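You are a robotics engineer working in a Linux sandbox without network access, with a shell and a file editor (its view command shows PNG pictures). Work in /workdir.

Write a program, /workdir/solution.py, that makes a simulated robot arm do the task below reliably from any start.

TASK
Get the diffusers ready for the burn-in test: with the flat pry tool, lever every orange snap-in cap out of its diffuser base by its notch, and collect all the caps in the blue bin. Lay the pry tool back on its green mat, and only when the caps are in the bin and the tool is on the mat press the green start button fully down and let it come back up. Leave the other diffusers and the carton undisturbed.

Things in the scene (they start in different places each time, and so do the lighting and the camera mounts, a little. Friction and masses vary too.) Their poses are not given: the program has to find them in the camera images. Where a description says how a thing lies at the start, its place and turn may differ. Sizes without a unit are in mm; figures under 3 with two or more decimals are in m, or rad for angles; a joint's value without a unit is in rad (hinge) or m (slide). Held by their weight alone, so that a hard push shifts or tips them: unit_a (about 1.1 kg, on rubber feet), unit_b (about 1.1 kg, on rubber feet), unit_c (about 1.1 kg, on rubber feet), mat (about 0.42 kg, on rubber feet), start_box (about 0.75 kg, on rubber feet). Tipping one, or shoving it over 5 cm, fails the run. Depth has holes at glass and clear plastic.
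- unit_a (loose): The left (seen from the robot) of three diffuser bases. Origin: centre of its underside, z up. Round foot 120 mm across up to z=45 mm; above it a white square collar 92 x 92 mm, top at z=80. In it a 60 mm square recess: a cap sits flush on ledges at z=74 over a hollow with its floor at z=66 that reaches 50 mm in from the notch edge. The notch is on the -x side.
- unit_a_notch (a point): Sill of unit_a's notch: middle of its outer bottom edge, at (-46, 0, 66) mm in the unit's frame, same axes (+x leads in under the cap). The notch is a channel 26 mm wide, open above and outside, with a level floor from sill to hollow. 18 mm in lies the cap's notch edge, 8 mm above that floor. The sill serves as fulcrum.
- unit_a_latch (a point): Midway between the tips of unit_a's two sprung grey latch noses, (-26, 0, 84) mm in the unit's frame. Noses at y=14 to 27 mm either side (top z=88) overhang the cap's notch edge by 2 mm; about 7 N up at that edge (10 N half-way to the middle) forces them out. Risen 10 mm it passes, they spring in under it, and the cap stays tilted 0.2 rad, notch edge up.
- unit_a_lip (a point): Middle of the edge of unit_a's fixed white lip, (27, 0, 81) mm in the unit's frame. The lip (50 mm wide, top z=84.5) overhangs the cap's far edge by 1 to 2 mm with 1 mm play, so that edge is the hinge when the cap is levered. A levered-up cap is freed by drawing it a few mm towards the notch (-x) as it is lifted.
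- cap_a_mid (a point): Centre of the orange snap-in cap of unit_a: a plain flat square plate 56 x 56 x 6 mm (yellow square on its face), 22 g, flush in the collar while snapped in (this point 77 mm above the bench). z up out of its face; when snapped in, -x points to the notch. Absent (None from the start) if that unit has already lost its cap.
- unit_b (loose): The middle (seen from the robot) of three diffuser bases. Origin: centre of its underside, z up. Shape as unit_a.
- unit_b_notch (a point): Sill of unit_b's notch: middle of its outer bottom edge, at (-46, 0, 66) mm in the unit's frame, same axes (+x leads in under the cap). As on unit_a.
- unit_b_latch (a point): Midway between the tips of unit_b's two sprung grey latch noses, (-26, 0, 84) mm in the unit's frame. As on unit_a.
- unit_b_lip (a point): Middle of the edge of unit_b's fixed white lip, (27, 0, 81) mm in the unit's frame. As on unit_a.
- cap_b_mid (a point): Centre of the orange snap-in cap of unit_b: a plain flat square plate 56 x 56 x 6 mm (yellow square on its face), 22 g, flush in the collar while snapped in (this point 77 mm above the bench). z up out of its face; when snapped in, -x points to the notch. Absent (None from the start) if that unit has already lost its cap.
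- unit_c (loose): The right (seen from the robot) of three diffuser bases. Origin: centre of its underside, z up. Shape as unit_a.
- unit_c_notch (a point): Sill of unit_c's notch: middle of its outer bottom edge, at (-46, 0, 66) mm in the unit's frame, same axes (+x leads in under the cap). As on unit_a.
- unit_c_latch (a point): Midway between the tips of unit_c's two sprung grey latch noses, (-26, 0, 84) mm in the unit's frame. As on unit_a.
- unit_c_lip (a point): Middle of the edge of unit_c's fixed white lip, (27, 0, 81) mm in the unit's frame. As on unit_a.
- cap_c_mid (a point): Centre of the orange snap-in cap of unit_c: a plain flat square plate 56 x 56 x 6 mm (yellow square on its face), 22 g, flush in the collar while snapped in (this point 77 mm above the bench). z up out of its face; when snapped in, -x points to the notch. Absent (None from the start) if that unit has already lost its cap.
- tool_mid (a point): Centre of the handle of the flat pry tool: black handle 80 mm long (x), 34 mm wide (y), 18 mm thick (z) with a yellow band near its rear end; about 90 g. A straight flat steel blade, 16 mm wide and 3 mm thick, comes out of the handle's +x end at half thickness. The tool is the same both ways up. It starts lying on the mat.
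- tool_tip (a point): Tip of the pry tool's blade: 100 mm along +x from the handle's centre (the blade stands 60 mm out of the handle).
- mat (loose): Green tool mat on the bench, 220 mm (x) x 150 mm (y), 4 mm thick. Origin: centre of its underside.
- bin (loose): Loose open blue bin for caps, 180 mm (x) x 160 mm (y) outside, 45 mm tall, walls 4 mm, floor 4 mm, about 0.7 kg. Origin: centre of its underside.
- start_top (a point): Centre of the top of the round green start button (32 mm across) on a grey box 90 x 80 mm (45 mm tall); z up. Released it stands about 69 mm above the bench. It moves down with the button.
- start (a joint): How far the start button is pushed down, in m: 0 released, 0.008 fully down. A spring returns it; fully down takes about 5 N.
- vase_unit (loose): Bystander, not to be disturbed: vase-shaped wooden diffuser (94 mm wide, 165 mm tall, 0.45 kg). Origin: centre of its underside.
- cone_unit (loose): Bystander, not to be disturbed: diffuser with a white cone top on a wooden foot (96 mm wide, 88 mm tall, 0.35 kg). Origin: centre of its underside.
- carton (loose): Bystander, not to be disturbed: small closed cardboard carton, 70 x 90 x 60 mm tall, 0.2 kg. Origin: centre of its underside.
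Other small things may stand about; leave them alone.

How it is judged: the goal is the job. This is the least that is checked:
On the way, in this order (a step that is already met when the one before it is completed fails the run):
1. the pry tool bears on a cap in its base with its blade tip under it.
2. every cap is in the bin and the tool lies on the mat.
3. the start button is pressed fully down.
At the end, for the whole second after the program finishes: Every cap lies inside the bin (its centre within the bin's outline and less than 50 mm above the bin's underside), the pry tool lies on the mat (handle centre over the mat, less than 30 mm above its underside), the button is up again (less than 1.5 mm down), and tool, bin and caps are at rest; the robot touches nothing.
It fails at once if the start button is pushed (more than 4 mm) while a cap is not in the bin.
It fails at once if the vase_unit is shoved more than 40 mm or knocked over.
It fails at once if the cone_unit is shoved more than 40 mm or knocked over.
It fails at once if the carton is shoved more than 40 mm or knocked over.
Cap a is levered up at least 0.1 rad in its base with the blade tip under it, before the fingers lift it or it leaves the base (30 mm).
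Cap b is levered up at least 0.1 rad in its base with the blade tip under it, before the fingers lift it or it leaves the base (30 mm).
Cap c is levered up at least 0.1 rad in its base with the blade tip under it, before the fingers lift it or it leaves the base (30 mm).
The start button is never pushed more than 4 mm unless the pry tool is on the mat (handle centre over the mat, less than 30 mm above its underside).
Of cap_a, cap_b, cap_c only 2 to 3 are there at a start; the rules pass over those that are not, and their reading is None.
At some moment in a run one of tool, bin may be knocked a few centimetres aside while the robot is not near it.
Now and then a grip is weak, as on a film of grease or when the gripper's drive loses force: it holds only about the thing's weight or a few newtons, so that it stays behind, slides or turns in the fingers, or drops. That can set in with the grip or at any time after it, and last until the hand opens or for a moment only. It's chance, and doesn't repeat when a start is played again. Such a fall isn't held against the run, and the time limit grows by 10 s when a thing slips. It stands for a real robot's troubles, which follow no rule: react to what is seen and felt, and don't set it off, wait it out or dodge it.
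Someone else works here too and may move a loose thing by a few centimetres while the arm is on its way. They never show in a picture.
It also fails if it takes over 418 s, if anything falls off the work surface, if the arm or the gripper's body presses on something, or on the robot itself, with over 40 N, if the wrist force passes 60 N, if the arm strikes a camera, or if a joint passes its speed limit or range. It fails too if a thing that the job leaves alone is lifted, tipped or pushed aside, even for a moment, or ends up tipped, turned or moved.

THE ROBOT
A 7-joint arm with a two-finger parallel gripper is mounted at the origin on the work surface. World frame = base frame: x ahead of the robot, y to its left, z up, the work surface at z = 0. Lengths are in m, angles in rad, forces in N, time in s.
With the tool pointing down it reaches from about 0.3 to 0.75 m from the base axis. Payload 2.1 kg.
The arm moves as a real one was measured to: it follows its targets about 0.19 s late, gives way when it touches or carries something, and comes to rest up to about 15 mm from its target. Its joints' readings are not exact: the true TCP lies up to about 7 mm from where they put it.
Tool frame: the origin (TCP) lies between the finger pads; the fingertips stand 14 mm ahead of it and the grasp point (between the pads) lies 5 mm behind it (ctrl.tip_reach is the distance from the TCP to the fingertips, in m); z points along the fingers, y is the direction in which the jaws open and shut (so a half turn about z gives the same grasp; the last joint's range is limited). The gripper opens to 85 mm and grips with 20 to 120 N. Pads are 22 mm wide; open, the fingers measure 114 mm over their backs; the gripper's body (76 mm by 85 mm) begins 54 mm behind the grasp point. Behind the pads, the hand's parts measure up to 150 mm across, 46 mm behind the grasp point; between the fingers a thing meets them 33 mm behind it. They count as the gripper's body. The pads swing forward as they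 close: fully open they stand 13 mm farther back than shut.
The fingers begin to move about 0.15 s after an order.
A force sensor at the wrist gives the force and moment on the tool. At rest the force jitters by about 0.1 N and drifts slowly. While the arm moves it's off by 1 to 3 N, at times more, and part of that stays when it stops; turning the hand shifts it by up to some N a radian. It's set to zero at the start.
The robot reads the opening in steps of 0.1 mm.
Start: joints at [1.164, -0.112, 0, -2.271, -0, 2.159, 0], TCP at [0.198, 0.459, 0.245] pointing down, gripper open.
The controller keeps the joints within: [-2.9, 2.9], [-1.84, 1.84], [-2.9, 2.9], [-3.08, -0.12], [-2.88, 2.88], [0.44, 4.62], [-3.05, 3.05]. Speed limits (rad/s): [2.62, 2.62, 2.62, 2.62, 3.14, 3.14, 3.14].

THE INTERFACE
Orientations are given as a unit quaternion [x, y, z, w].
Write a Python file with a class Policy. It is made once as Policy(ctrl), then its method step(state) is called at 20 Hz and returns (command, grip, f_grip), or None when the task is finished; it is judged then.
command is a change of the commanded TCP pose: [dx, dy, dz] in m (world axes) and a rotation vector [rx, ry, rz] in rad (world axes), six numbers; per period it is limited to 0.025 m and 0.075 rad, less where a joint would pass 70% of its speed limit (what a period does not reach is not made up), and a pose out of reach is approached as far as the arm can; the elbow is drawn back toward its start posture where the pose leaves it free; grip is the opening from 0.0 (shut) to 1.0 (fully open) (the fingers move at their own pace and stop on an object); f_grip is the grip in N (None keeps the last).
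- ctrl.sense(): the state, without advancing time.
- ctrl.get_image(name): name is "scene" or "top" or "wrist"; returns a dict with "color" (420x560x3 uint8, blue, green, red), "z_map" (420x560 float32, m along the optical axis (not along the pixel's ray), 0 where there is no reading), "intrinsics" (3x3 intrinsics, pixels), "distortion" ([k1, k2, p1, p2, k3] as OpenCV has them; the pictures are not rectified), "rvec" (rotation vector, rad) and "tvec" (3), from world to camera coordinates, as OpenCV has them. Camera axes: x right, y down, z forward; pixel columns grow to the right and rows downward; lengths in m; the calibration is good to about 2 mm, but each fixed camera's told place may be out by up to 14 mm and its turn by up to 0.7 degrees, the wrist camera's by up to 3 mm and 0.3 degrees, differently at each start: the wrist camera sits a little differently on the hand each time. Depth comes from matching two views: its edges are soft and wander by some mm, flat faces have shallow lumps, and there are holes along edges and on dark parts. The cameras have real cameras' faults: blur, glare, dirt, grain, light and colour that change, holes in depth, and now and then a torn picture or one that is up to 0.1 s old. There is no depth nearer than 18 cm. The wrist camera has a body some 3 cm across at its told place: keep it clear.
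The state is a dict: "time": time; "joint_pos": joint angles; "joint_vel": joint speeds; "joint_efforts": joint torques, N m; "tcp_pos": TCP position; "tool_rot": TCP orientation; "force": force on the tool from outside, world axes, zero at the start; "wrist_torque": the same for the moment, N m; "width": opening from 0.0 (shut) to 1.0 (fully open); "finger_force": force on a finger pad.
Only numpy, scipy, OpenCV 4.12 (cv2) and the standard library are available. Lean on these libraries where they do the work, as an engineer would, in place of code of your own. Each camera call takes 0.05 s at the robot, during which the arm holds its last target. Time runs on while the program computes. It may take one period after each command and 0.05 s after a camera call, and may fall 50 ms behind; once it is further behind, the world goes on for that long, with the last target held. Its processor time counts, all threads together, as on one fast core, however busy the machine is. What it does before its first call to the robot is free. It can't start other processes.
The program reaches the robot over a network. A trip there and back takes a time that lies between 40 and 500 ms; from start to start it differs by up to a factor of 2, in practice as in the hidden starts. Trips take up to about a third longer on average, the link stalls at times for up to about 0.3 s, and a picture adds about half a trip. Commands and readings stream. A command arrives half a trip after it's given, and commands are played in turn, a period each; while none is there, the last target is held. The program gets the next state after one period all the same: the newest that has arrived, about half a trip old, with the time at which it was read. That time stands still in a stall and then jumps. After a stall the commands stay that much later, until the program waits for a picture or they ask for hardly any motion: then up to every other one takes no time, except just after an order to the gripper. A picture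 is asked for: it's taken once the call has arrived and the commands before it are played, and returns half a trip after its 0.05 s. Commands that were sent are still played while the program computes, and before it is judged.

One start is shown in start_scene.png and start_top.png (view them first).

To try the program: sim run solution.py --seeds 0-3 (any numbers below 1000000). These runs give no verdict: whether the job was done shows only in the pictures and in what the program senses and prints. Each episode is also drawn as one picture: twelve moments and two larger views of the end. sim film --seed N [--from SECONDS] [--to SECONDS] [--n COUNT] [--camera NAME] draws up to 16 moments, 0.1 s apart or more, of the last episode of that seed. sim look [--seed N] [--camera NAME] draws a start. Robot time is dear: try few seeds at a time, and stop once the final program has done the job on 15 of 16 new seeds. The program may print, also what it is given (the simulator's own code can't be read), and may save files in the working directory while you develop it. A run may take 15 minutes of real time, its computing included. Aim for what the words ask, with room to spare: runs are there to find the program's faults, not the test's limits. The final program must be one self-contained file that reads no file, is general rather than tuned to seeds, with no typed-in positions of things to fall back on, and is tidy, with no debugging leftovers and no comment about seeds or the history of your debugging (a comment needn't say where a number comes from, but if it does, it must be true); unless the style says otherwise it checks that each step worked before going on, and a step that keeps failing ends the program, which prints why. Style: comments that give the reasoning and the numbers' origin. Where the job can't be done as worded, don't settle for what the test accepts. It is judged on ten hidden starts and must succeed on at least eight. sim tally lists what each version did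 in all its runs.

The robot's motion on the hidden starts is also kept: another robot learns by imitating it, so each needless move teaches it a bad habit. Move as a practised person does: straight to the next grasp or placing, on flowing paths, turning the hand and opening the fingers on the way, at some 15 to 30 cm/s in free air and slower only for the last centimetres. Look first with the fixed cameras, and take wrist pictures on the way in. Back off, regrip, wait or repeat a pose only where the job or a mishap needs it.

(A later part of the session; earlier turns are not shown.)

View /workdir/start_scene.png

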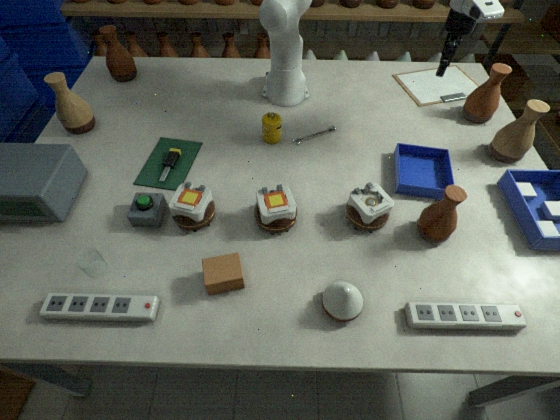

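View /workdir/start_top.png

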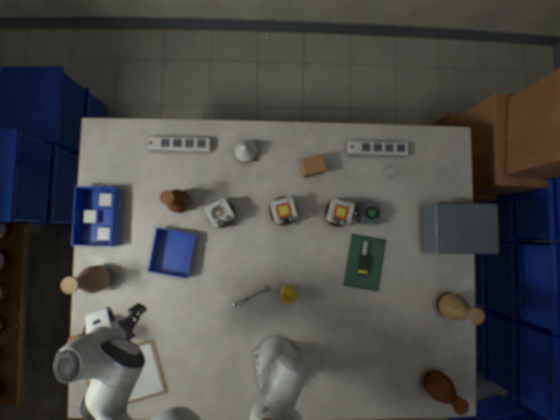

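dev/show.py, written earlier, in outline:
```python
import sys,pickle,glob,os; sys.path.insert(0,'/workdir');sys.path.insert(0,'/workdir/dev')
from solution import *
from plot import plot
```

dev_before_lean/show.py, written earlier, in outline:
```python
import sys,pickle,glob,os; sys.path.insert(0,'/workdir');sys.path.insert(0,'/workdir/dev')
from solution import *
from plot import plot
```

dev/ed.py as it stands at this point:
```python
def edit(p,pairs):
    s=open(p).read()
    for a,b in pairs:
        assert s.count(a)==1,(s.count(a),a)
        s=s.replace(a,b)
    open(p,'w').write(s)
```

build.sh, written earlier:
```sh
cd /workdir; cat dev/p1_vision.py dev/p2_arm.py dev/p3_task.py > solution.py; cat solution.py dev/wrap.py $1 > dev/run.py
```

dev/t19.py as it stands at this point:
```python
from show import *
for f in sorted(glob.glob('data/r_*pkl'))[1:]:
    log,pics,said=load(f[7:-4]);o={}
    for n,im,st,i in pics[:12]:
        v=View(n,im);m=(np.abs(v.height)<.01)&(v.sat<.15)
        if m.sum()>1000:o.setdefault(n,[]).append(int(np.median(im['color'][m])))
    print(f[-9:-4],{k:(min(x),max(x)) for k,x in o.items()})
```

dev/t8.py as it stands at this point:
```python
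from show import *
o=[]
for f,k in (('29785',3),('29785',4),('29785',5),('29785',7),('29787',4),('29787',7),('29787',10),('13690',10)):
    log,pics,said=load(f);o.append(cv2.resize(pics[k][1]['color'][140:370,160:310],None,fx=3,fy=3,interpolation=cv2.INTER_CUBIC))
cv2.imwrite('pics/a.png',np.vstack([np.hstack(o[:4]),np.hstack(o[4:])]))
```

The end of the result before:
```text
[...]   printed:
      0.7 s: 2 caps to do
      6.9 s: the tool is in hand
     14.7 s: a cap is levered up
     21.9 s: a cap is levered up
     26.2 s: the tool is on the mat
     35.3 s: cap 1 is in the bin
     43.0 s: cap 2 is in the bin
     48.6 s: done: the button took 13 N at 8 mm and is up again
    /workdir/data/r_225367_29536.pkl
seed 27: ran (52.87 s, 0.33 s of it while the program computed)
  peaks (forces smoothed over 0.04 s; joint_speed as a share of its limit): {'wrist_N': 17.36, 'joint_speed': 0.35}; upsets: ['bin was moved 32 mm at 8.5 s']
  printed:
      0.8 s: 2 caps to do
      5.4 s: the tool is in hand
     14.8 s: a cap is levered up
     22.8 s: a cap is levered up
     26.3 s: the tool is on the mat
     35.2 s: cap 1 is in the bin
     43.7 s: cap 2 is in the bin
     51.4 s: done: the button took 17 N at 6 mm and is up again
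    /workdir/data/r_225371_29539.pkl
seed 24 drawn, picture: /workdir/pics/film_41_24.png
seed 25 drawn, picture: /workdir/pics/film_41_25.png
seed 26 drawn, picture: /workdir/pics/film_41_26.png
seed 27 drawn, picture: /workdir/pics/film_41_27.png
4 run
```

```bash
cd /workdir && cat > dev/t21.py <<'E'
from show import *
img=np.full((900,1500,3),255,'u1')
for n,f in enumerate(sorted(glob.glob('data/r_*pkl'))[-16:]):
    log,pics,said=load(f[7:-4])
    if 'done' not in said[-1][1]: continue
    v=View(*pics[-1][:2]);b=find_button(v);p=v.near(b.pos,.04)-b.pos;r=np.hypot(*p[:,:2].T)
    prof=[np.round(np.median(p[(r>a)&(r<a+.002),2])*1000,1) for a in np.arange(.012,.03,.002)]
    L=log[-75:];z=np.array([l[2][2] for l in L])-b.pos[2]-.014;F=np.array([l[0]['force'][2] for l in L]);k=z.argmin()
    print(f[-9:-4],said[-1][1][20:36],*prof,'xy',np.round((L[k][2][:2]-b.pos[:2])*1000,1))
    ox,oy=n%4*370+200,n//4*220+190
    cv2.polylines(img,[np.c_[ox+z*1000*10,oy-F*9].astype(int)[z<.012]],False,(200,0,0),1)
    for d in (0,-8): cv2.line(img,(ox+d*10,oy),(ox+d*10,oy-160),(0,0,200))
    cv2.line(img,(ox-150,oy),(ox+100,oy),(150,150,150));cv2.line(img,(ox-150,oy-45),(ox+100,oy-45),(150,150,150));cv2.putText(img,f[-9:-4],(ox+20,oy-120),0,.6,(0,0,0))
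cv2.imwrite('pics/a.png',img)
E
python3 dev/t21.py
```

View /workdir/pics/a.png

View /workdir/pics/film_41_24.png

```text
_6897 k 11 N at 10 mm  -0.4 -4.7 -11.4 -11.8 -12.2 -16.7 -23.7 -23.8 -23.9 xy [-283.1   -5. ]
_6892 k 15 N at 9 mm a -0.3 -2.7 -11.6 -11.9 -12.1 -14.5 -23.7 -24.0 -24.0 xy [ 0.5 -3.7]
_6893 k 14 N at 10 mm  -0.4 -2.7 -11.6 -11.9 -12.3 -14.8 -23.7 -24.1 -24.2 xy [-164.7  -34.1]
_6894 k 14 N at 10 mm  -0.1 -3.3 -11.3 -11.6 -11.9 -14.4 -23.5 -23.9 -23.9 xy [-1.  -1.9]
13128 k 14 N at 8 mm a -0.2 -2.5 -11.2 -11.9 -12.2 -15.2 -23.8 -24.2 -24.1 xy [-199.9   18.4]
13130 k 14 N at 9 mm a -0.3 -4.0 -11.5 -11.8 -11.9 -15.0 -23.4 -23.7 -23.7 xy [-0.3  2.1]
13125 k 14 N at 10 mm  -0.3 -3.5 -11.4 -11.7 -11.9 -14.7 -23.7 -24.0 -23.9 xy [-0.9 -2. ]
13126 k 15 N at 9 mm a -0.0 -2.7 -11.5 -11.8 -11.9 -13.9 -23.5 -24.0 -24.0 xy [-2.3  0.8]
19259 k 13 N at 7 mm a -0.2 -3.3 -11.5 -11.7 -12.0 -16.0 -23.5 -23.9 -23.9 xy [-188.1  -15.4]
19261 k 16 N at 7 mm a -0.1 -2.1 -11.6 -11.8 -12.0 -14.0 -23.7 -24.2 -24.1 xy [-0.5 -1.9]
19260 k 12 N at 10 mm  -0.2 -2.7 -11.5 -12.0 -12.0 -13.9 -23.6 -23.9 -23.9 xy [-190.2   -3.3]
29536 k 13 N at 8 mm a -0.1 -2.2 -11.5 -11.8 -12.1 -15.0 -23.8 -24.2 -24.2 xy [-182.9  -81.4]
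29533 k 12 N at 9 mm a -0.2 -2.6 -11.1 -11.8 -12.0 -14.7 -23.5 -23.9 -23.9 xy [-158.3  -33.4]
29539 k 17 N at 6 mm a -0.2 -2.6 -11.4 -11.8 -12.0 -15.7 -23.7 -24.0 -24.1 xy [ 0.4 -3.7]
29531 k 15 N at 5 mm a -0.2 -2.9 -11.5 -11.8 -12.0 -13.9 -23.6 -24.1 -24.2 xy [-176.3    7.6]
```

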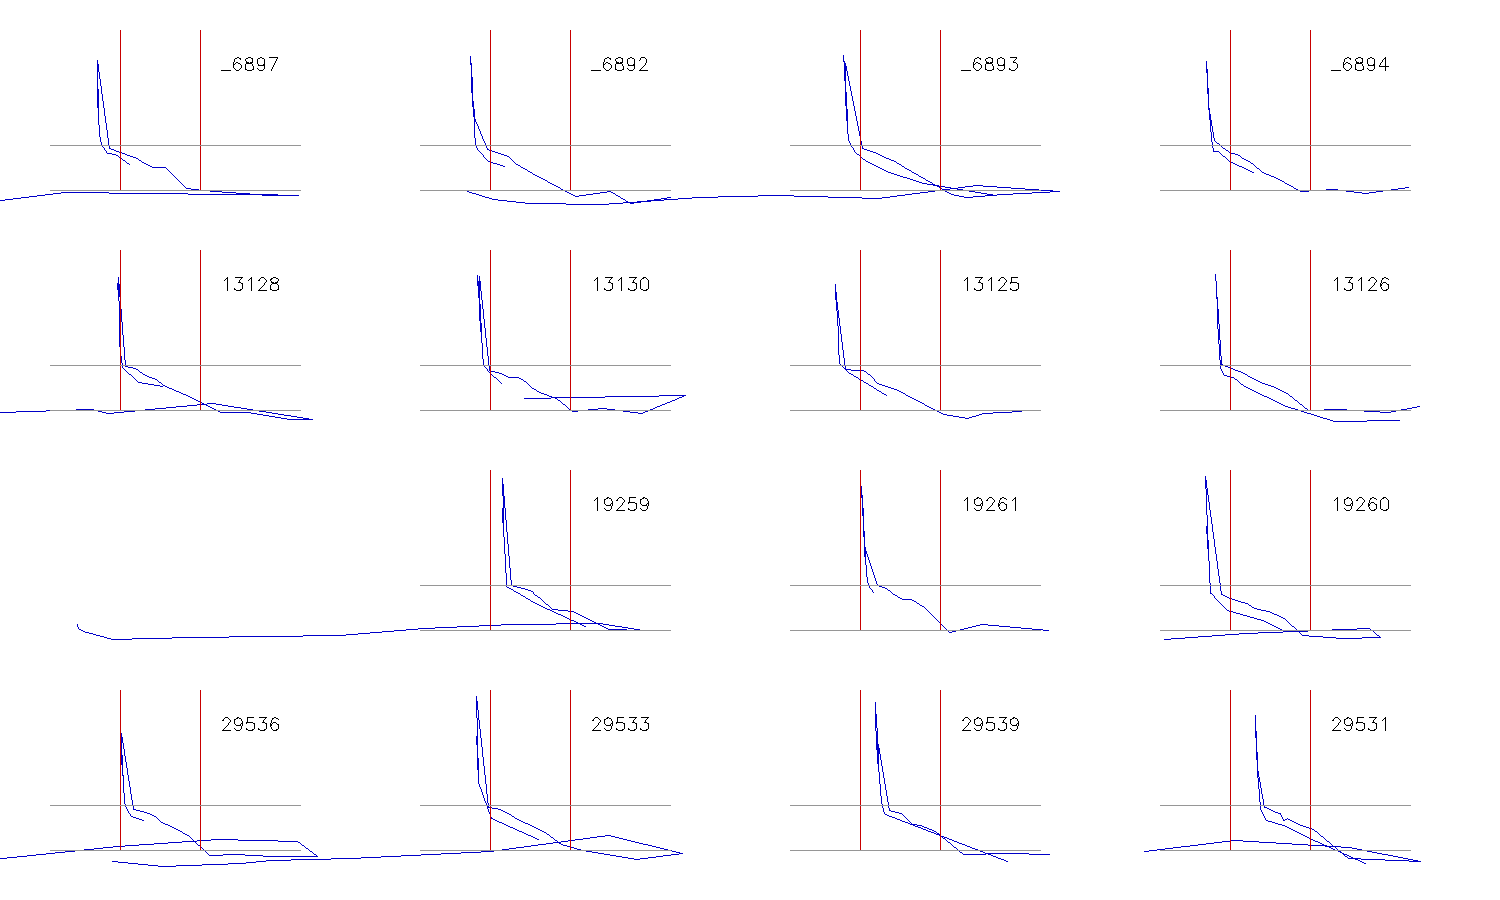

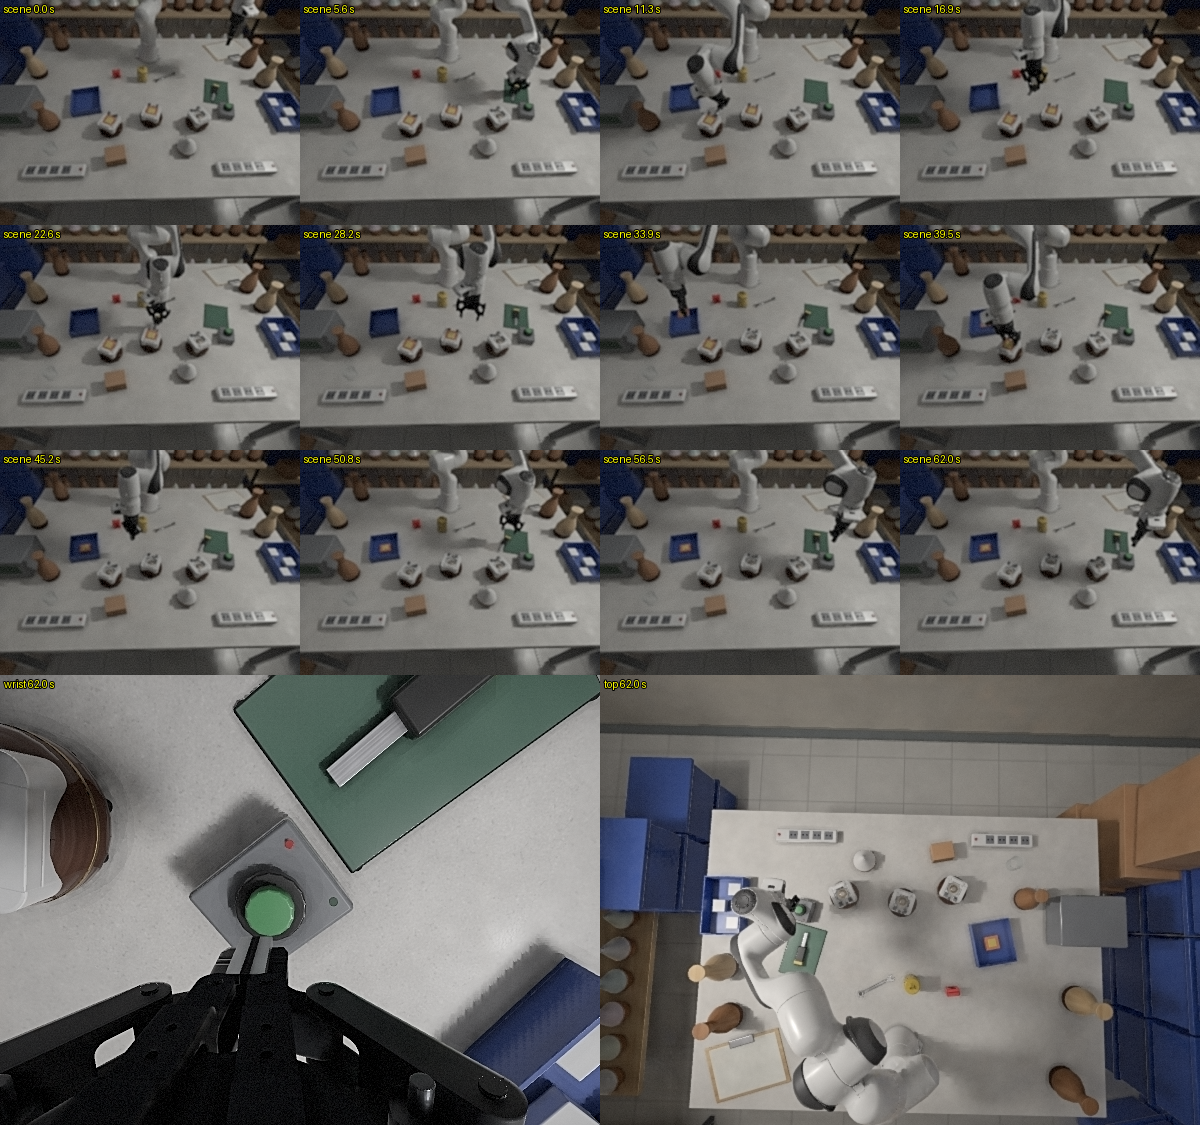

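```bash
cd /workdir && sed -n 1,48p solution.py; sed -n '/^def main_patch/,/^def notch_yaw/p' solution.py; sed -n '/^GRIP_AHEAD/,/^class Policy/p' solution.py; sed -n '/def look_at_tool/,/def lay_tool/p' solution.py; grep -n -i 'seed\|debug\|todo' solution.py
```

```text
"""Lever the caps out of the diffusers, bin them, lay the tool back, press start.

The fixed cameras say roughly where things are; a wrist picture on the way in says exactly.
All caps are levered with one grip of the tool, since a levered cap stays up on its latch.

Lengths are in m, angles in rad, forces in N. Sizes come from the task sheet unless they are
marked as measured. A pose is [x, y, z, yaw, lean, roll] of the hand frame, which sits at the
TCP with x pointing away from the wrist camera (along the blade), y to the left and z up out
of the fingers. A positive lean raises x.
"""
from collections import Counter, deque
from dataclasses import dataclass

import cv2
import numpy as np
from scipy import ndimage
from scipy.spatial.transform import Rotation

DT = 0.05
UP = np.array([0.0, 0.0, 1.0])

CAP, CAP_THICK = 0.056, 0.006
COLLAR_TOP = 0.080
SILL = np.array([-0.046, 0.0, -0.014])  # from the middle of a seated cap's face
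HANDLE_WIDE, HANDLE_THICK = 0.034, 0.018
TIP_AHEAD = 0.100                       # blade tip, from the handle's centre
BLADE_THICK = 0.003
BAND_BEHIND, BAND_WIDE = 0.026, 0.035   # yellow band, measured in wrist pictures
MARK = 0.034                            # yellow square on a cap, measured likewise
MAT, MAT_TOP = (0.220, 0.150), 0.004
BIN, BIN_FLOOR = (0.180, 0.160), 0.004
BUTTON_TOP, BUTTON_WIDE, BUTTON_TRAVEL = 0.069, 0.032, 0.008
JAW = 0.085
# The wrist camera's told mount in the hand frame, read off its pose with the arm at rest.
CAMERA_AT = np.array([-0.0692, 0.0164, 0.1282])
CAMERA_AXES = Rotation.from_euler("ZYX", [1.5702, -0.0002, 2.8674]).as_matrix()
# The tool is gripped with the hand leaning towards the blade. Held square, the lever stroke
# would end near a lean of 0.35, where the arm is singular at the nearer bases (0.55 m out).
GRIP_LEAN = -0.25
TOOL_AXES = Rotation.from_euler("y", GRIP_LEAN).as_matrix()  # in the hand frame
REACH = 0.80  # 0.75 with a margin


def wrap(angle, period=2 * np.pi):
    return (angle + period / 2) % period - period / 2


def azimuth(v):
def main_patch(mask, core):
    """The connected part of a mask that covers most of a core region, with its holes filled."""
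    labels, _ = ndimage.label(mask)
    inside = labels[core & (labels > 0)]
    if not inside.size:
        return None
    return ndimage.binary_fill_holes(labels == np.bincount(inside).argmax())


def fit_square(view, centre, colour, side, rim=None):
    """The pose of a square of a colour, with a rim of another. None if there is no such square.

    Depth gives the plane, colour the place within it: depth edges wander, colour edges don't.
    """
    normal = UP
    if not view.fixed:
        points = view.near(centre, 0.022)
        if len(points) < 100:
            return None
        coef = fit_plane(points, (0.02, 0.003, 0.0015))
        normal = plane_normal(coef)
        centre = np.r_[centre[:2], coef @ [centre[0], centre[1], 1]]
    frame = axes_on(normal, 0.0)
    x, y, sample = view.flatten(centre, frame, 0.045, 0.001 if view.fixed else 0.0005)
    shape = main_patch(sample(colour) > 0.5, np.hypot(x, y) < 0.012)
    if shape is None:
        return None
    # The fourth moment of a square points along its diagonal.
    z = x + 1j * y
    middle = z[shape].mean()
    turn = np.angle(-((z[shape] - middle) ** 4).sum()) / 4
    z = (z - middle) * np.exp(-1j * turn)
    out = np.maximum(np.abs(z.real), np.abs(z.imag)) - side / 2
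    # The wrist camera sees the shape better, but glare may take much of the rim.
    overlap, share = (0.6, 0.4) if view.fixed else (0.82, 0.2)
    if (shape & (out < 0)).sum() < overlap * (shape | (out < 0)).sum():
        return None
    if rim is not None and sample(rim)[(out > 0.003) & (out < 0.008)].mean() < share:
        return None
    return Thing(centre + frame[:, :2] @ [middle.real, middle.imag],
                 azimuth(frame[:, :2] @ [np.cos(turn), np.sin(turn)]), normal)


def find_caps(view, lenient=False):
    """The caps, by the yellow square on their orange or, failing that, by their outline.

    Lenient accepts an overexposed outline. A corner of the carton can pass for that, so it is
    only for a place where a cap is expected.
    """
    caps = []

    def new(place):
        return all(apart(place, cap.pos) > 0.025 for cap in caps)

    # Under glare the square keeps a hue near 57 long after its saturation has gone.
    yellow = view.yellow
    if not view.fixed:
        yellow = yellow | (np.abs(view.hue - 60) < 11) & (view.sat > 0.04) & (view.value > 0.8)
    # Where red is clipped both hues move towards 60, so the split between them must follow.
    for split in (37, 45, 53):
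        square = yellow & (view.hue > split)
        rim = view.orange | view.clipped & (view.hue < split - 6) & (view.sat > 0.1)
        for centre, _ in view.blobs(square, 5e-4 if view.fixed else 2e-4, 22e-4):
            cap = new(centre) and fit_square(view, centre, square, MARK, rim)
            if cap and apart(cap.pos, centre) > 0.003:  # the plane was fitted off-centre
                cap = fit_square(view, cap.pos, square, MARK, rim)
            if cap and new(cap.pos):
                caps.append(cap)
        if not (square & view.clipped).any():
            break

    whole = view.bright_orange
    if lenient:
        whole = whole | view.clipped & (view.hue < 75) & (view.sat > 0.1)
    for centre, points in view.blobs(whole, 18e-4, 48e-4):
        # The wood has a cap's hue, but no wooden part is this small, square and thin.
        if new(centre) and np.ptp(np.percentile(points[:, 2], [10, 90])) < 0.025:
            caps += filter(None, [fit_square(view, centre, whole, CAP)])
    return caps


def notch_yaw(view, cap):
GRIP_AHEAD = 0.012   # the steel blade puts the tool's centre of mass ahead of the handle's
TOOL_WEIGHT = 0.9
TOOL_SQUEEZE = 110.0  # the pads have to resist the lever's moment by friction alone
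CAP_SQUEEZE = 30.0    # light, so that a cap that catches turns in the pads
WEAK = 0.4            # a grip with less than this share of the force ordered has failed
ENTRY_PITCH = np.radians(-5)  # tip down, so that the tip finds the floor, not the sill
ENTRY, DEPTH = 0.009, 0.037   # tip past the sill: mid-channel, then 19 mm under the cap
# At that depth this pitch raises the cap's edge by 14 mm (10 mm passes the latch) and
# leaves the handle's rear end 15 mm above the bench.
LEVER_PITCH = np.radians(25)
PRELOAD = 0.006      # at the arm's measured 0.5 N/mm, 3 N keep the blade on floor and sill
HAND_MOMENT = 1.42   # N m on the wrist per sine of lean from hand and tool, measured
TRIES = 6


class Mishap(Exception):
    """A step didn't work; the job goes on after a fresh look."""


class GiveUp(Exception):
    """A step keeps failing, or something can't be found at all."""


@dataclass(eq=False)
class Cap:
    thing: Thing
    levered: bool = False
    tried: bool = False  # levered at with the present grip, but the latch wasn't felt


def same_way(yaw, towards, period=np.pi / 2):
    """Of the equivalent headings of a square (or an oblong), the one nearest to another."""
    return towards + wrap(yaw - towards, period)


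def nearest(things, pos, within):
    return min((t for t in things if t and apart(t.pos, pos) < within),
               key=lambda t: apart(t.pos, pos), default=None)


def intrusions(points, tips, frame, opening):
    """How far each point reaches up into a hand with its fingertips at a place, sorted."""
    x, y, z = ((points - tips) @ frame).T
    out = np.abs(y) - opening / 2
    # The hand's underside above its fingertips: camera, body, the linkage flaring out, pads.
    # The body tapers towards the fingers, as the wrist camera's view past it shows.
    under = np.where(np.hypot(x - CAMERA_AT[0], y - CAMERA_AT[1]) < 0.03, 0.115, np.inf)
    under = np.where((np.abs(x) < 0.04) & (np.abs(y) < 0.045), 0.05 + 1.15 * np.abs(x), under)
    under = np.where((np.abs(x) < 0.02) & (out > 0.010) & (out < 0.036), 1.5 * out - 0.005, under)
    under = np.where((np.abs(x) < 0.011) & (out > -0.001) & (out <= 0.010), 0.0, under)
    return np.sort(z - under)


def latch_felt(stroke, sill, yaw):
    """Whether the moment about the sill peaked while the cap was forcing the noses out.

    Measured: a peak of 0.4 to 0.8 N m near a pitch of 0.24 rad, over noise of about 0.1.
    """
    side, moments, loaded = axes(yaw)[:, 1], [], []
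    for pose, state in stroke:
        if pose[4] - GRIP_LEAN > 0.1 and state["finger_force"] < WEAK * TOOL_SQUEEZE:
            return False  # a grip that fails and catches again gives a peak too
        sensor = pose[:3] + axes(*pose[3:])[:, 2] * TCP
        moment = (state["wrist_torque"] + np.cross(sensor - sill, state["force"])) @ side
        moments.append(moment - HAND_MOMENT * np.sin(pose[4]))
        loaded.append(0.1 < pose[4] - GRIP_LEAN < 0.38)
    peaks = ndimage.uniform_filter1d(moments, 2)[loaded]
    return peaks.max(initial=-np.inf) - np.median(moments) > 0.2


class Policy:
    def look_at_tool(self):
        # From 0.11 m above, the whole handle shows clear of the fingers and has depth.
        above = self.tool.pos + axes(self.tool.yaw) @ [GRIP_AHEAD + 0.01, 0, 0.11]
        yield from self.travel(hand(above, self.tool.yaw))
        self.tool, view = yield from self.look(
            lambda view: nearest([find_tool(view)], self.tool.pos, 0.15), "tool", self.tool.pos)
        return view

    def take_tool(self):
        arm = self.arm
        arm.opening = opening = 0.060
        view = yield from self.look_at_tool()
        tool = self.tool
        frame = axes_on(tool.normal, tool.yaw)
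        centre = tool.pos - frame[:, 2] * HANDLE_THICK / 2
        tip = centre + frame[:, 0] * TIP_AHEAD

        # The pads' low corners go to 2 mm above the handle's underside. If something stands
        # beside its balance point, the handle is taken farther along and later gripped afresh.
        lean = np.clip(np.arcsin(frame[2, 0]) + GRIP_LEAN, -0.5, 0.3)
        held_as, options = axes(tool.yaw, lean), []
        for ahead in (GRIP_AHEAD, -0.005, 0.027, -0.022):
            tcp = centre + held_as @ TOOL_AXES @ [ahead, -self.side_error, 0.008]
            tips = tcp - held_as[:, 2] * finger_reach(HANDLE_WIDE)
            short = max(0.0, self.blocked(view, tips, held_as, opening) + 0.002)
            options.append((max(short, 0.005), tcp + held_as[:, 2] * short))
        grasp = hand(min(options, key=lambda option: option[0])[1], tool.yaw, lean)
        yield from self.descend(grasp)
        yield from self.grip(TOOL_SQUEEZE, 0.012, 0.040)
        self.grips += 1

        self.tip = (tip - arm.pose[:3]) @ axes(*arm.pose[3:]) @ TOOL_AXES * [1, 0, 1]
        self.regrip = self.held < 0.026 or tool.tilt > 0.2 or not self.grip_in_place()
        for cap in self.caps:
            cap.tried = False
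        if tip[2] < 0.09 and nearest([cap.thing for cap in self.caps], tip, 0.05):
            # It was left hanging in a notch, and is drawn out before it is lifted.
            yield from self.watched(arm.move(shifted(grasp, -0.035, 0.002), SLOW), 10)
        yield from self.rise(0.10)
        if self.weak() and self.tool_on_mat():
            self.say("the grip has gone weak, so the tool is set back")
            yield from self.descend(grasp)
            yield from self.release(opening)
            yield from self.rise(0.10)
        else:
            self.say("the tool is in hand")

    def grip_in_place(self):
        return abs(self.tip[0] + GRIP_AHEAD - TIP_AHEAD) < 0.010 and abs(self.tip[2]) < 0.015

    def check_tool(self, view):
        """Update where the tool sits in the hand, and whether it has to be gripped afresh."""
        band = band_in_hand(view)
        sunk = 0.0
        if band is not None:
            self.tip[:2] = band[0] + BAND_BEHIND + TIP_AHEAD, band[1]
            # The band's upper face is 9.5 mm above the blade's axis unless the tool has
            # turned; light and the camera's mount move this reading by up to 4 mm.
            sunk = self.tip[2] + 0.0095 - band[2] - self.band_error
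        turned = band is None or abs(sunk) > 0.0055
        if turned and self.grips >= 3:
            # Fresh grips haven't cured it, so the picture misleads. Feeling for the notch's
            # floor will still show a tool that has turned.
            self.band_error += sunk
            turned = False
        if turned:
            self.tip[2] -= max(sunk, 0.0)
        self.regrip |= turned or self.weak() or not self.grip_in_place()
        if not self.regrip:
            self.side_error = self.tip[1]

    def lever(self, cap):
        arm = self.arm
        # Fingers and handle hide what lies straight ahead, so the base is looked at on the
        # way in, from 0.115 m to its right and with the hand leaning back a little.
        yaw = same_way(cap.thing.yaw, azimuth(cap.thing.pos))
        yield from self.travel(hand(cap.thing.pos + axes(yaw) @ [-0.042, -0.115, 0.095], yaw, 0.15))

        def find_base(view):
            thing = nearest(find_caps(view, lenient=True), cap.thing.pos, 0.09)
            if thing and self.seated(view, thing):
                thing.yaw = notch_yaw(view, thing)
            return thing if thing and thing.yaw is not None else None

        cap.thing, view = yield from self.look(find_base, "cap and its notch", cap.thing.pos, 0.15)
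        self.check_tool(view)
        if not self.seated(view, cap.thing):
            cap.levered, self.grips = True, 0
            self.say("the cap is seen to be up")
            return
        if self.regrip or cap.tried:
            self.regrip = True
            self.say("the tool has shifted or is held weakly, and is gripped afresh")
            return
        yaw = cap.thing.yaw
        sill = cap.thing.pos + axes(yaw) @ SILL
        tip = self.tip.copy()

        def blade(depth, height, pitch=ENTRY_PITCH):
            """The hand's pose for a height of the blade: at its tip, or tip up, over the sill."""
            frame = axes(yaw, pitch)
            along = frame[:, 0] if pitch > 0 else axes(yaw)[:, 0]
            at = sill + UP * height + along * depth + frame[:, 2] * BLADE_THICK / 2
            return hand(at - frame @ tip, yaw, pitch + GRIP_LEAN)

        # Come down into the open part of the channel: a miss then only presses on the base,
        # whereas some 9 N from the side would tip it. The latches stand 22 mm above the floor.
        yield from self.watched(arm.move(blade(ENTRY, 0.055), FAST), 14)
        yield from self.watched(arm.move(blade(ENTRY, 0.022), BRISK), 14)
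        yield from self.watched(arm.move(blade(ENTRY, 0.008), SLOW), 14)
        floor = yield from self.feel_floor(lambda height: blade(ENTRY, height))
        floor -= sill[2]
        if abs(floor) > 0.0055 or self.weak():
            # 14 mm or more too high is the top of the base; less, and the tool has turned.
            self.regrip = floor < 0.011
            raise Mishap(f"the blade stopped {floor * 1000:.0f} mm above the notch's floor")
        sill[2] += floor

        self.readings = []
        try:
            yield from self.watched(arm.move(blade(DEPTH, -PRELOAD), CREEP), 8)
            arc = [blade(DEPTH, -PRELOAD, pitch) for pitch in np.linspace(0, LEVER_PITCH, 8)]
            yield from self.watched(arm.move(arc, SLOW, 0.35), 20)
            yield from self.watched(arm.hold(0.3), 20)
            out = [blade(DEPTH - 0.008, 0.002, 0.25), blade(-0.003, 0.008, 0.2)]
            yield from self.watched(arm.move(out, SLOW, 0.6), 20)
        except Mishap:
            if self.held:  # lifting with the blade still under the cap would lift the base
                yield from arm.move(shifted(arm.goal, -0.035, 0.002), SLOW)
            raise
        yield from self.watched(arm.move(blade(-0.005, 0.05, 0.25), BRISK), 10)
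        arm.touching = False
        # Without the snap, the next look at this base settles whether the cap is up.
        if latch_felt(self.readings, sill, yaw):
            cap.levered, self.grips = True, 0
            self.say("a cap is levered up")
        else:
            cap.tried = True
            self.say("the latch wasn't felt")

    @staticmethod
    def seated(view, cap):
        """Flat at the collar's height; a levered cap stands at 0.2 rad."""
        return cap.tilt < 0.1 and abs(cap.pos[2] - view.bench_z(cap.pos) - COLLAR_TOP) < 0.007

    def feel_floor(self, pose_at):
        """Lower the blade until its tip bears on something; returns the height of that."""
        arm = self.arm
        self.readings = []
        arm.touching = True
        for below in (PRELOAD, PRELOAD + 0.005):
            yield from self.watched(arm.move(pose_at(-below), CREEP), 10)
            for waited, _ in enumerate(self.watched(arm.finish(0.7), 10)):
                yield
                # The first readings stem from the descent, before anything was touched.
                free = np.median([state["force"][2] for _, state in self.readings[:8]])
                still = np.ptp([pose[2] for pose, _ in self.readings[-4:]]) < 0.0008
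                fresh = arm.state["time"] - self.readings[-4:][0][1]["time"] > 2 * DT
                if waited >= 6 and still and fresh and arm.force[2] - free > 1.3:
                    tip = arm.pose[:3] + axes(*arm.pose[3:]) @ TOOL_AXES @ self.tip
                    return tip[2] - BLADE_THICK / 2
        self.regrip = True
        raise Mishap("the blade found no floor")

    def lay_tool(self):
```

```bash
cd /workdir && python3 - <<'E'
import sys; sys.path.insert(0,'dev')
from ed import edit
edit('dev/p1_vision.py',[("(along the blade), y to the left and z up out\nof the fingers.","(towards the blade), y to the left and z up\nout of the fingers.")])
edit('dev/p3_task.py',[("GRIP_AHEAD = 0.012   #","GRIP_AHEAD = 0.012    #"),("TOOL_WEIGHT = 0.9\n","TOOL_WEIGHT = 0.9     # 90 g\n"),
("PRELOAD = 0.006      #","PRELOAD = 0.006       #"),("HAND_MOMENT = 1.42   #","HAND_MOMENT = 1.42    #")])
E
sh dev/build.sh; rm -rf dev_before_lean; md5sum solution.py; sim run solution.py --seeds 100-103
```

```bash
cd /workdir && sim run solution.py --seeds 104-107
```

```text
117add3fc3a5b34705b5e9a691fd89e1  solution.py
seed 100: ran (96.92 s, 0.16 s of it while the program computed)
  peaks (forces smoothed over 0.04 s; joint_speed as a share of its limit): {'wrist_N': 15.71, 'joint_speed': 0.31}; upsets: ['bin knocked at 7.9 s']
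  printed:
      0.3 s: 3 caps to do
      4.8 s: the tool is in hand
     14.5 s: a cap is levered up
     22.2 s: a cap is levered up
     23.9 s: the tool has shifted or is held weakly, and is gripped afresh
     28.0 s: the tool is on the mat
     31.7 s: the tool is in hand
     34.3 s: the tool has shifted or is held weakly, and is gripped afresh
     38.4 s: the tool is on the mat
     42.1 s: the grip has gone weak, so the tool is set back
     47.1 s: the tool is in hand
     55.5 s: a cap is levered up
     58.9 s: the tool is on the mat
     68.4 s: cap 1 is in the bin
     77.3 s: cap 2 is in the bin
     87.4 s: cap 3 is in the bin
     95.5 s: done: the button took 15 N at 9 mm and is up again
seed 101: ran (54.42 s, 0.08 s of it while the program computed)
  peaks (forces smoothed over 0.04 s; joint_speed as a share of its limit): {'wrist_N': 15.8, 'joint_speed': 0.31}; upsets: ['tool knocked at 29.5 s']
  printed:
      0.9 s: 2 caps to do
      7.3 s: the tool is in hand
     14.8 s: a cap is levered up
     22.8 s: a cap is levered up
     27.3 s: the tool is on the mat
     36.4 s: cap 1 is in the bin
     45.4 s: cap 2 is in the bin
     53.0 s: done: the button took 15 N at 9 mm and is up again
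seed 102: ran (53.7 s, 0.15 s of it while the program computed)
  peaks (forces smoothed over 0.04 s; joint_speed as a share of its limit): {'wrist_N': 16.57, 'joint_speed': 0.36}; upsets: ['bin knocked at 10.5 s', 'bin was moved 26 mm at 33.7 s']
  printed:
      1.0 s: 2 caps to do
      6.2 s: the tool is in hand
     15.3 s: a cap is levered up
     23.1 s: a cap is levered up
     26.6 s: the tool is on the mat
     36.3 s: cap 1 is in the bin
     46.2 s: cap 2 is in the bin
     52.2 s: done: the button took 16 N at 5 mm and is up again
seed 103: ran (72.48 s, 0.09 s of it while the program computed)
  peaks (forces smoothed over 0.04 s; joint_speed as a share of its limit): {'wrist_N': 16.53, 'joint_speed': 0.34}; upsets: ['bin knocked at 22.6 s', 'bin was moved 18 mm at 41.3 s']
  printed:
      0.3 s: 3 caps to do
      5.6 s: the tool is in hand
     15.3 s: a cap is levered up
     22.9 s: a cap is levered up
     30.6 s: a cap is levered up
     34.4 s: the tool is on the mat
     43.7 s: cap 1 is in the bin
     53.0 s: cap 2 is in the bin
     62.5 s: cap 3 is in the bin
     71.0 s: done: the button took 15 N at 8 mm and is up again
seed 100 drawn, picture: /workdir/pics/film_45_100.png
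seed 101 drawn, picture: /workdir/pics/film_45_101.png
seed 102 drawn, picture: /workdir/pics/film_45_102.png
seed 103 drawn, picture: /workdir/pics/film_45_103.png
4 run
```

```text
seed 104: ran (75.2 s, 0.07 s of it while the program computed)
  peaks (forces smoothed over 0.04 s; joint_speed as a share of its limit): {'wrist_N': 12.87, 'joint_speed': 0.33}; upsets: ['tool knocked at 41.3 s']
  printed:
      0.4 s: 3 caps to do
      7.1 s: the grip has gone weak, so the tool is set back
     12.2 s: the tool is in hand
     20.0 s: a cap is levered up
     27.9 s: a cap is levered up
     35.3 s: a cap is levered up
     39.9 s: the tool is on the mat
     49.2 s: cap 1 is in the bin
     57.9 s: cap 2 is in the bin
     67.6 s: cap 3 is in the bin
     73.7 s: done: the button took 12 N at 9 mm and is up again
seed 105: ran (191.87 s, 0.12 s of it while the program computed)
  peaks (forces smoothed over 0.04 s; joint_speed as a share of its limit): {'wrist_N': 14.49, 'joint_speed': 0.3}; upsets: ['bin was moved 29 mm at 8.3 s', 'tool knocked at 37.5 s']
  printed:
      0.8 s: 2 caps to do
      5.5 s: the tool is in hand
     15.2 s: a cap is levered up
     17.7 s: the tool has shifted or is held weakly, and is gripped afresh
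     21.4 s: the tool is on the mat
     24.9 s: the tool is in hand
     33.0 s: a cap is levered up
     36.3 s: the tool is on the mat
     41.0 s: bin_cap: it slipped out of the fingers
     51.1 s: cap 1 is in the bin
     53.2 s: the cap is still snapped in
     58.9 s: the tool is in hand
     68.6 s: a cap is levered up
     73.3 s: the tool is on the mat
     76.7 s: the cap is still snapped in
     82.3 s: the tool is in hand
     91.8 s: a cap is levered up
     96.7 s: the tool is on the mat
    100.2 s: the cap is still snapped in
    105.9 s: the tool is in hand
    115.7 s: a cap is levered up
    120.5 s: the tool is on the mat
    123.9 s: the cap is still snapped in
    129.5 s: the tool is in hand
    139.0 s: a cap is levered up
    143.7 s: the tool is on the mat
    147.2 s: the cap is still snapped in
    152.7 s: the tool is in hand
    162.2 s: a cap is levered up
    167.0 s: the tool is on the mat
    170.5 s: the cap is still snapped in
    176.1 s: the tool is in hand
    185.6 s: a cap is levered up
    190.3 s: the tool is on the mat
    190.3 s: giving up: take_cap was tried 6 times without getting further
seed 106: ran (70.01 s, 0.07 s of it while the program computed)
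  peaks (forces smoothed over 0.04 s; joint_speed as a share of its limit): {'wrist_N': 13.09, 'joint_speed': 0.43}; upsets: ['tool knocked at 43.6 s']
  printed:
      0.3 s: 3 caps to do
      4.9 s: the tool is in hand
     14.8 s: a cap is levered up
     22.2 s: a cap is levered up
     31.5 s: a cap is levered up
     35.3 s: the tool is on the mat
     44.5 s: cap 1 is in the bin
     53.3 s: cap 2 is in the bin
     62.8 s: cap 3 is in the bin
     68.6 s: done: the button took 12 N at 8 mm and is up again
seed 107: ran (69.18 s, 0.08 s of it while the program computed)
  peaks (forces smoothed over 0.04 s; joint_speed as a share of its limit): {'wrist_N': 17.23, 'joint_speed': 0.31}; upsets: ['tool knocked at 49.6 s']
  printed:
      0.3 s: 3 caps to do
      6.8 s: the tool is in hand
     14.2 s: a cap is levered up
     21.7 s: a cap is levered up
     29.2 s: a cap is levered up
     33.9 s: the tool is on the mat
     43.0 s: cap 1 is in the bin
     51.0 s: cap 2 is in the bin
     60.2 s: cap 3 is in the bin
     67.8 s: done: the button took 16 N at 7 mm and is up again
seed 104 drawn, picture: /workdir/pics/film_49_104.png
seed 105 drawn, picture: /workdir/pics/film_49_105.png
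seed 106 drawn, picture: /workdir/pics/film_49_106.png
seed 107 drawn, picture: /workdir/pics/film_49_107.png
4 run
```

View /workdir/pics/film_49_105.png

```bash
cd /workdir && sim film --seed 105 --from 8 --to 18 --n 12 --camera wrist; sim film --seed 105 --from 62 --to 70 --n 12 --camera wrist
```

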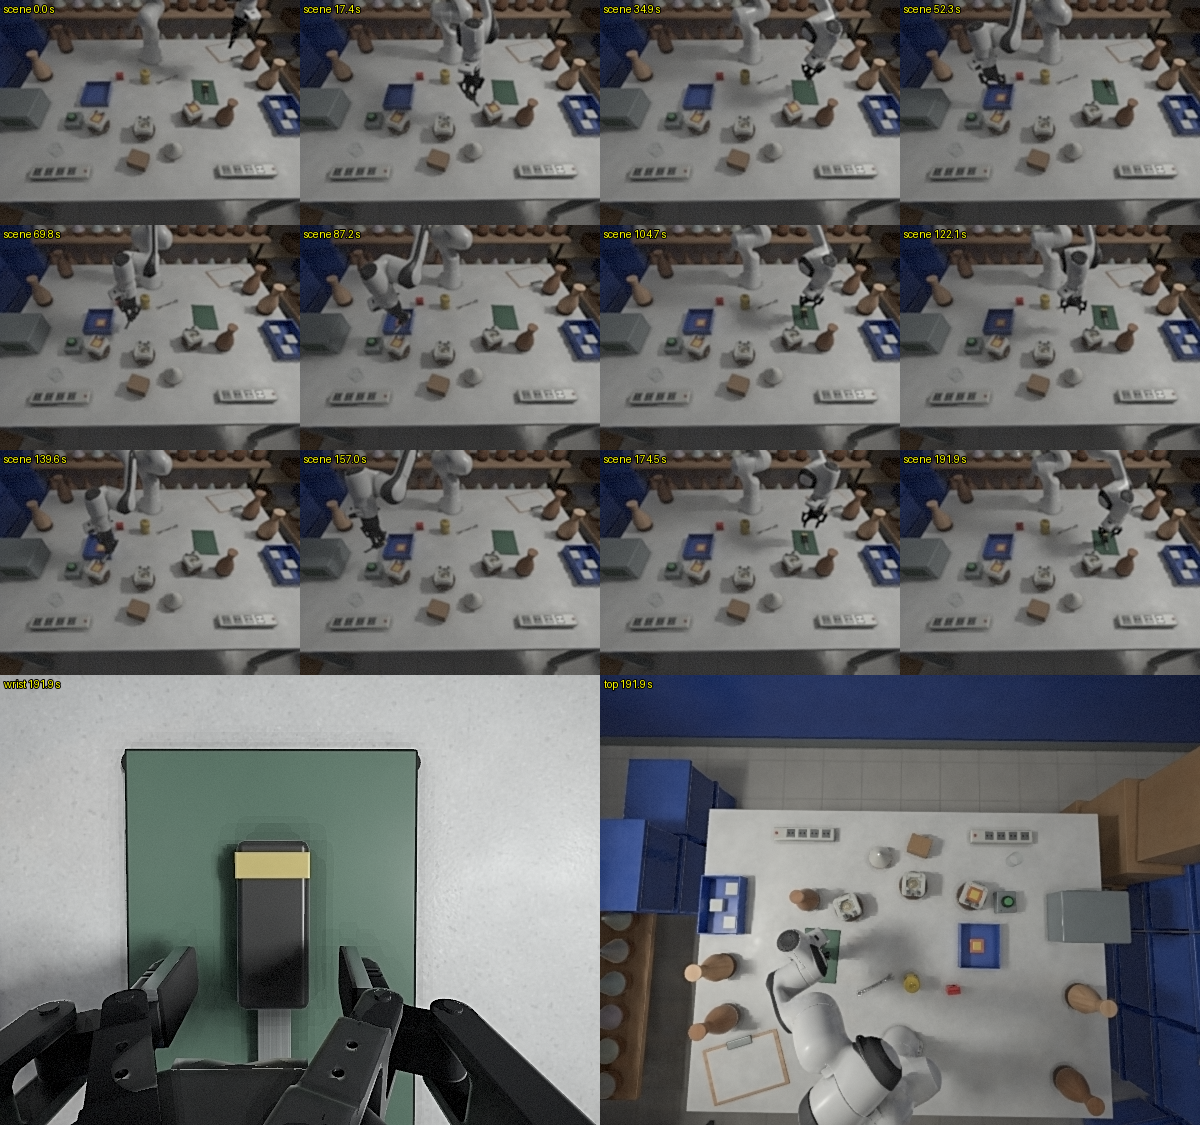

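```text
picture: /workdir/pics/part_1_105.png
picture: /workdir/pics/part_2_105.png
```

View /workdir/pics/part_2_105.png

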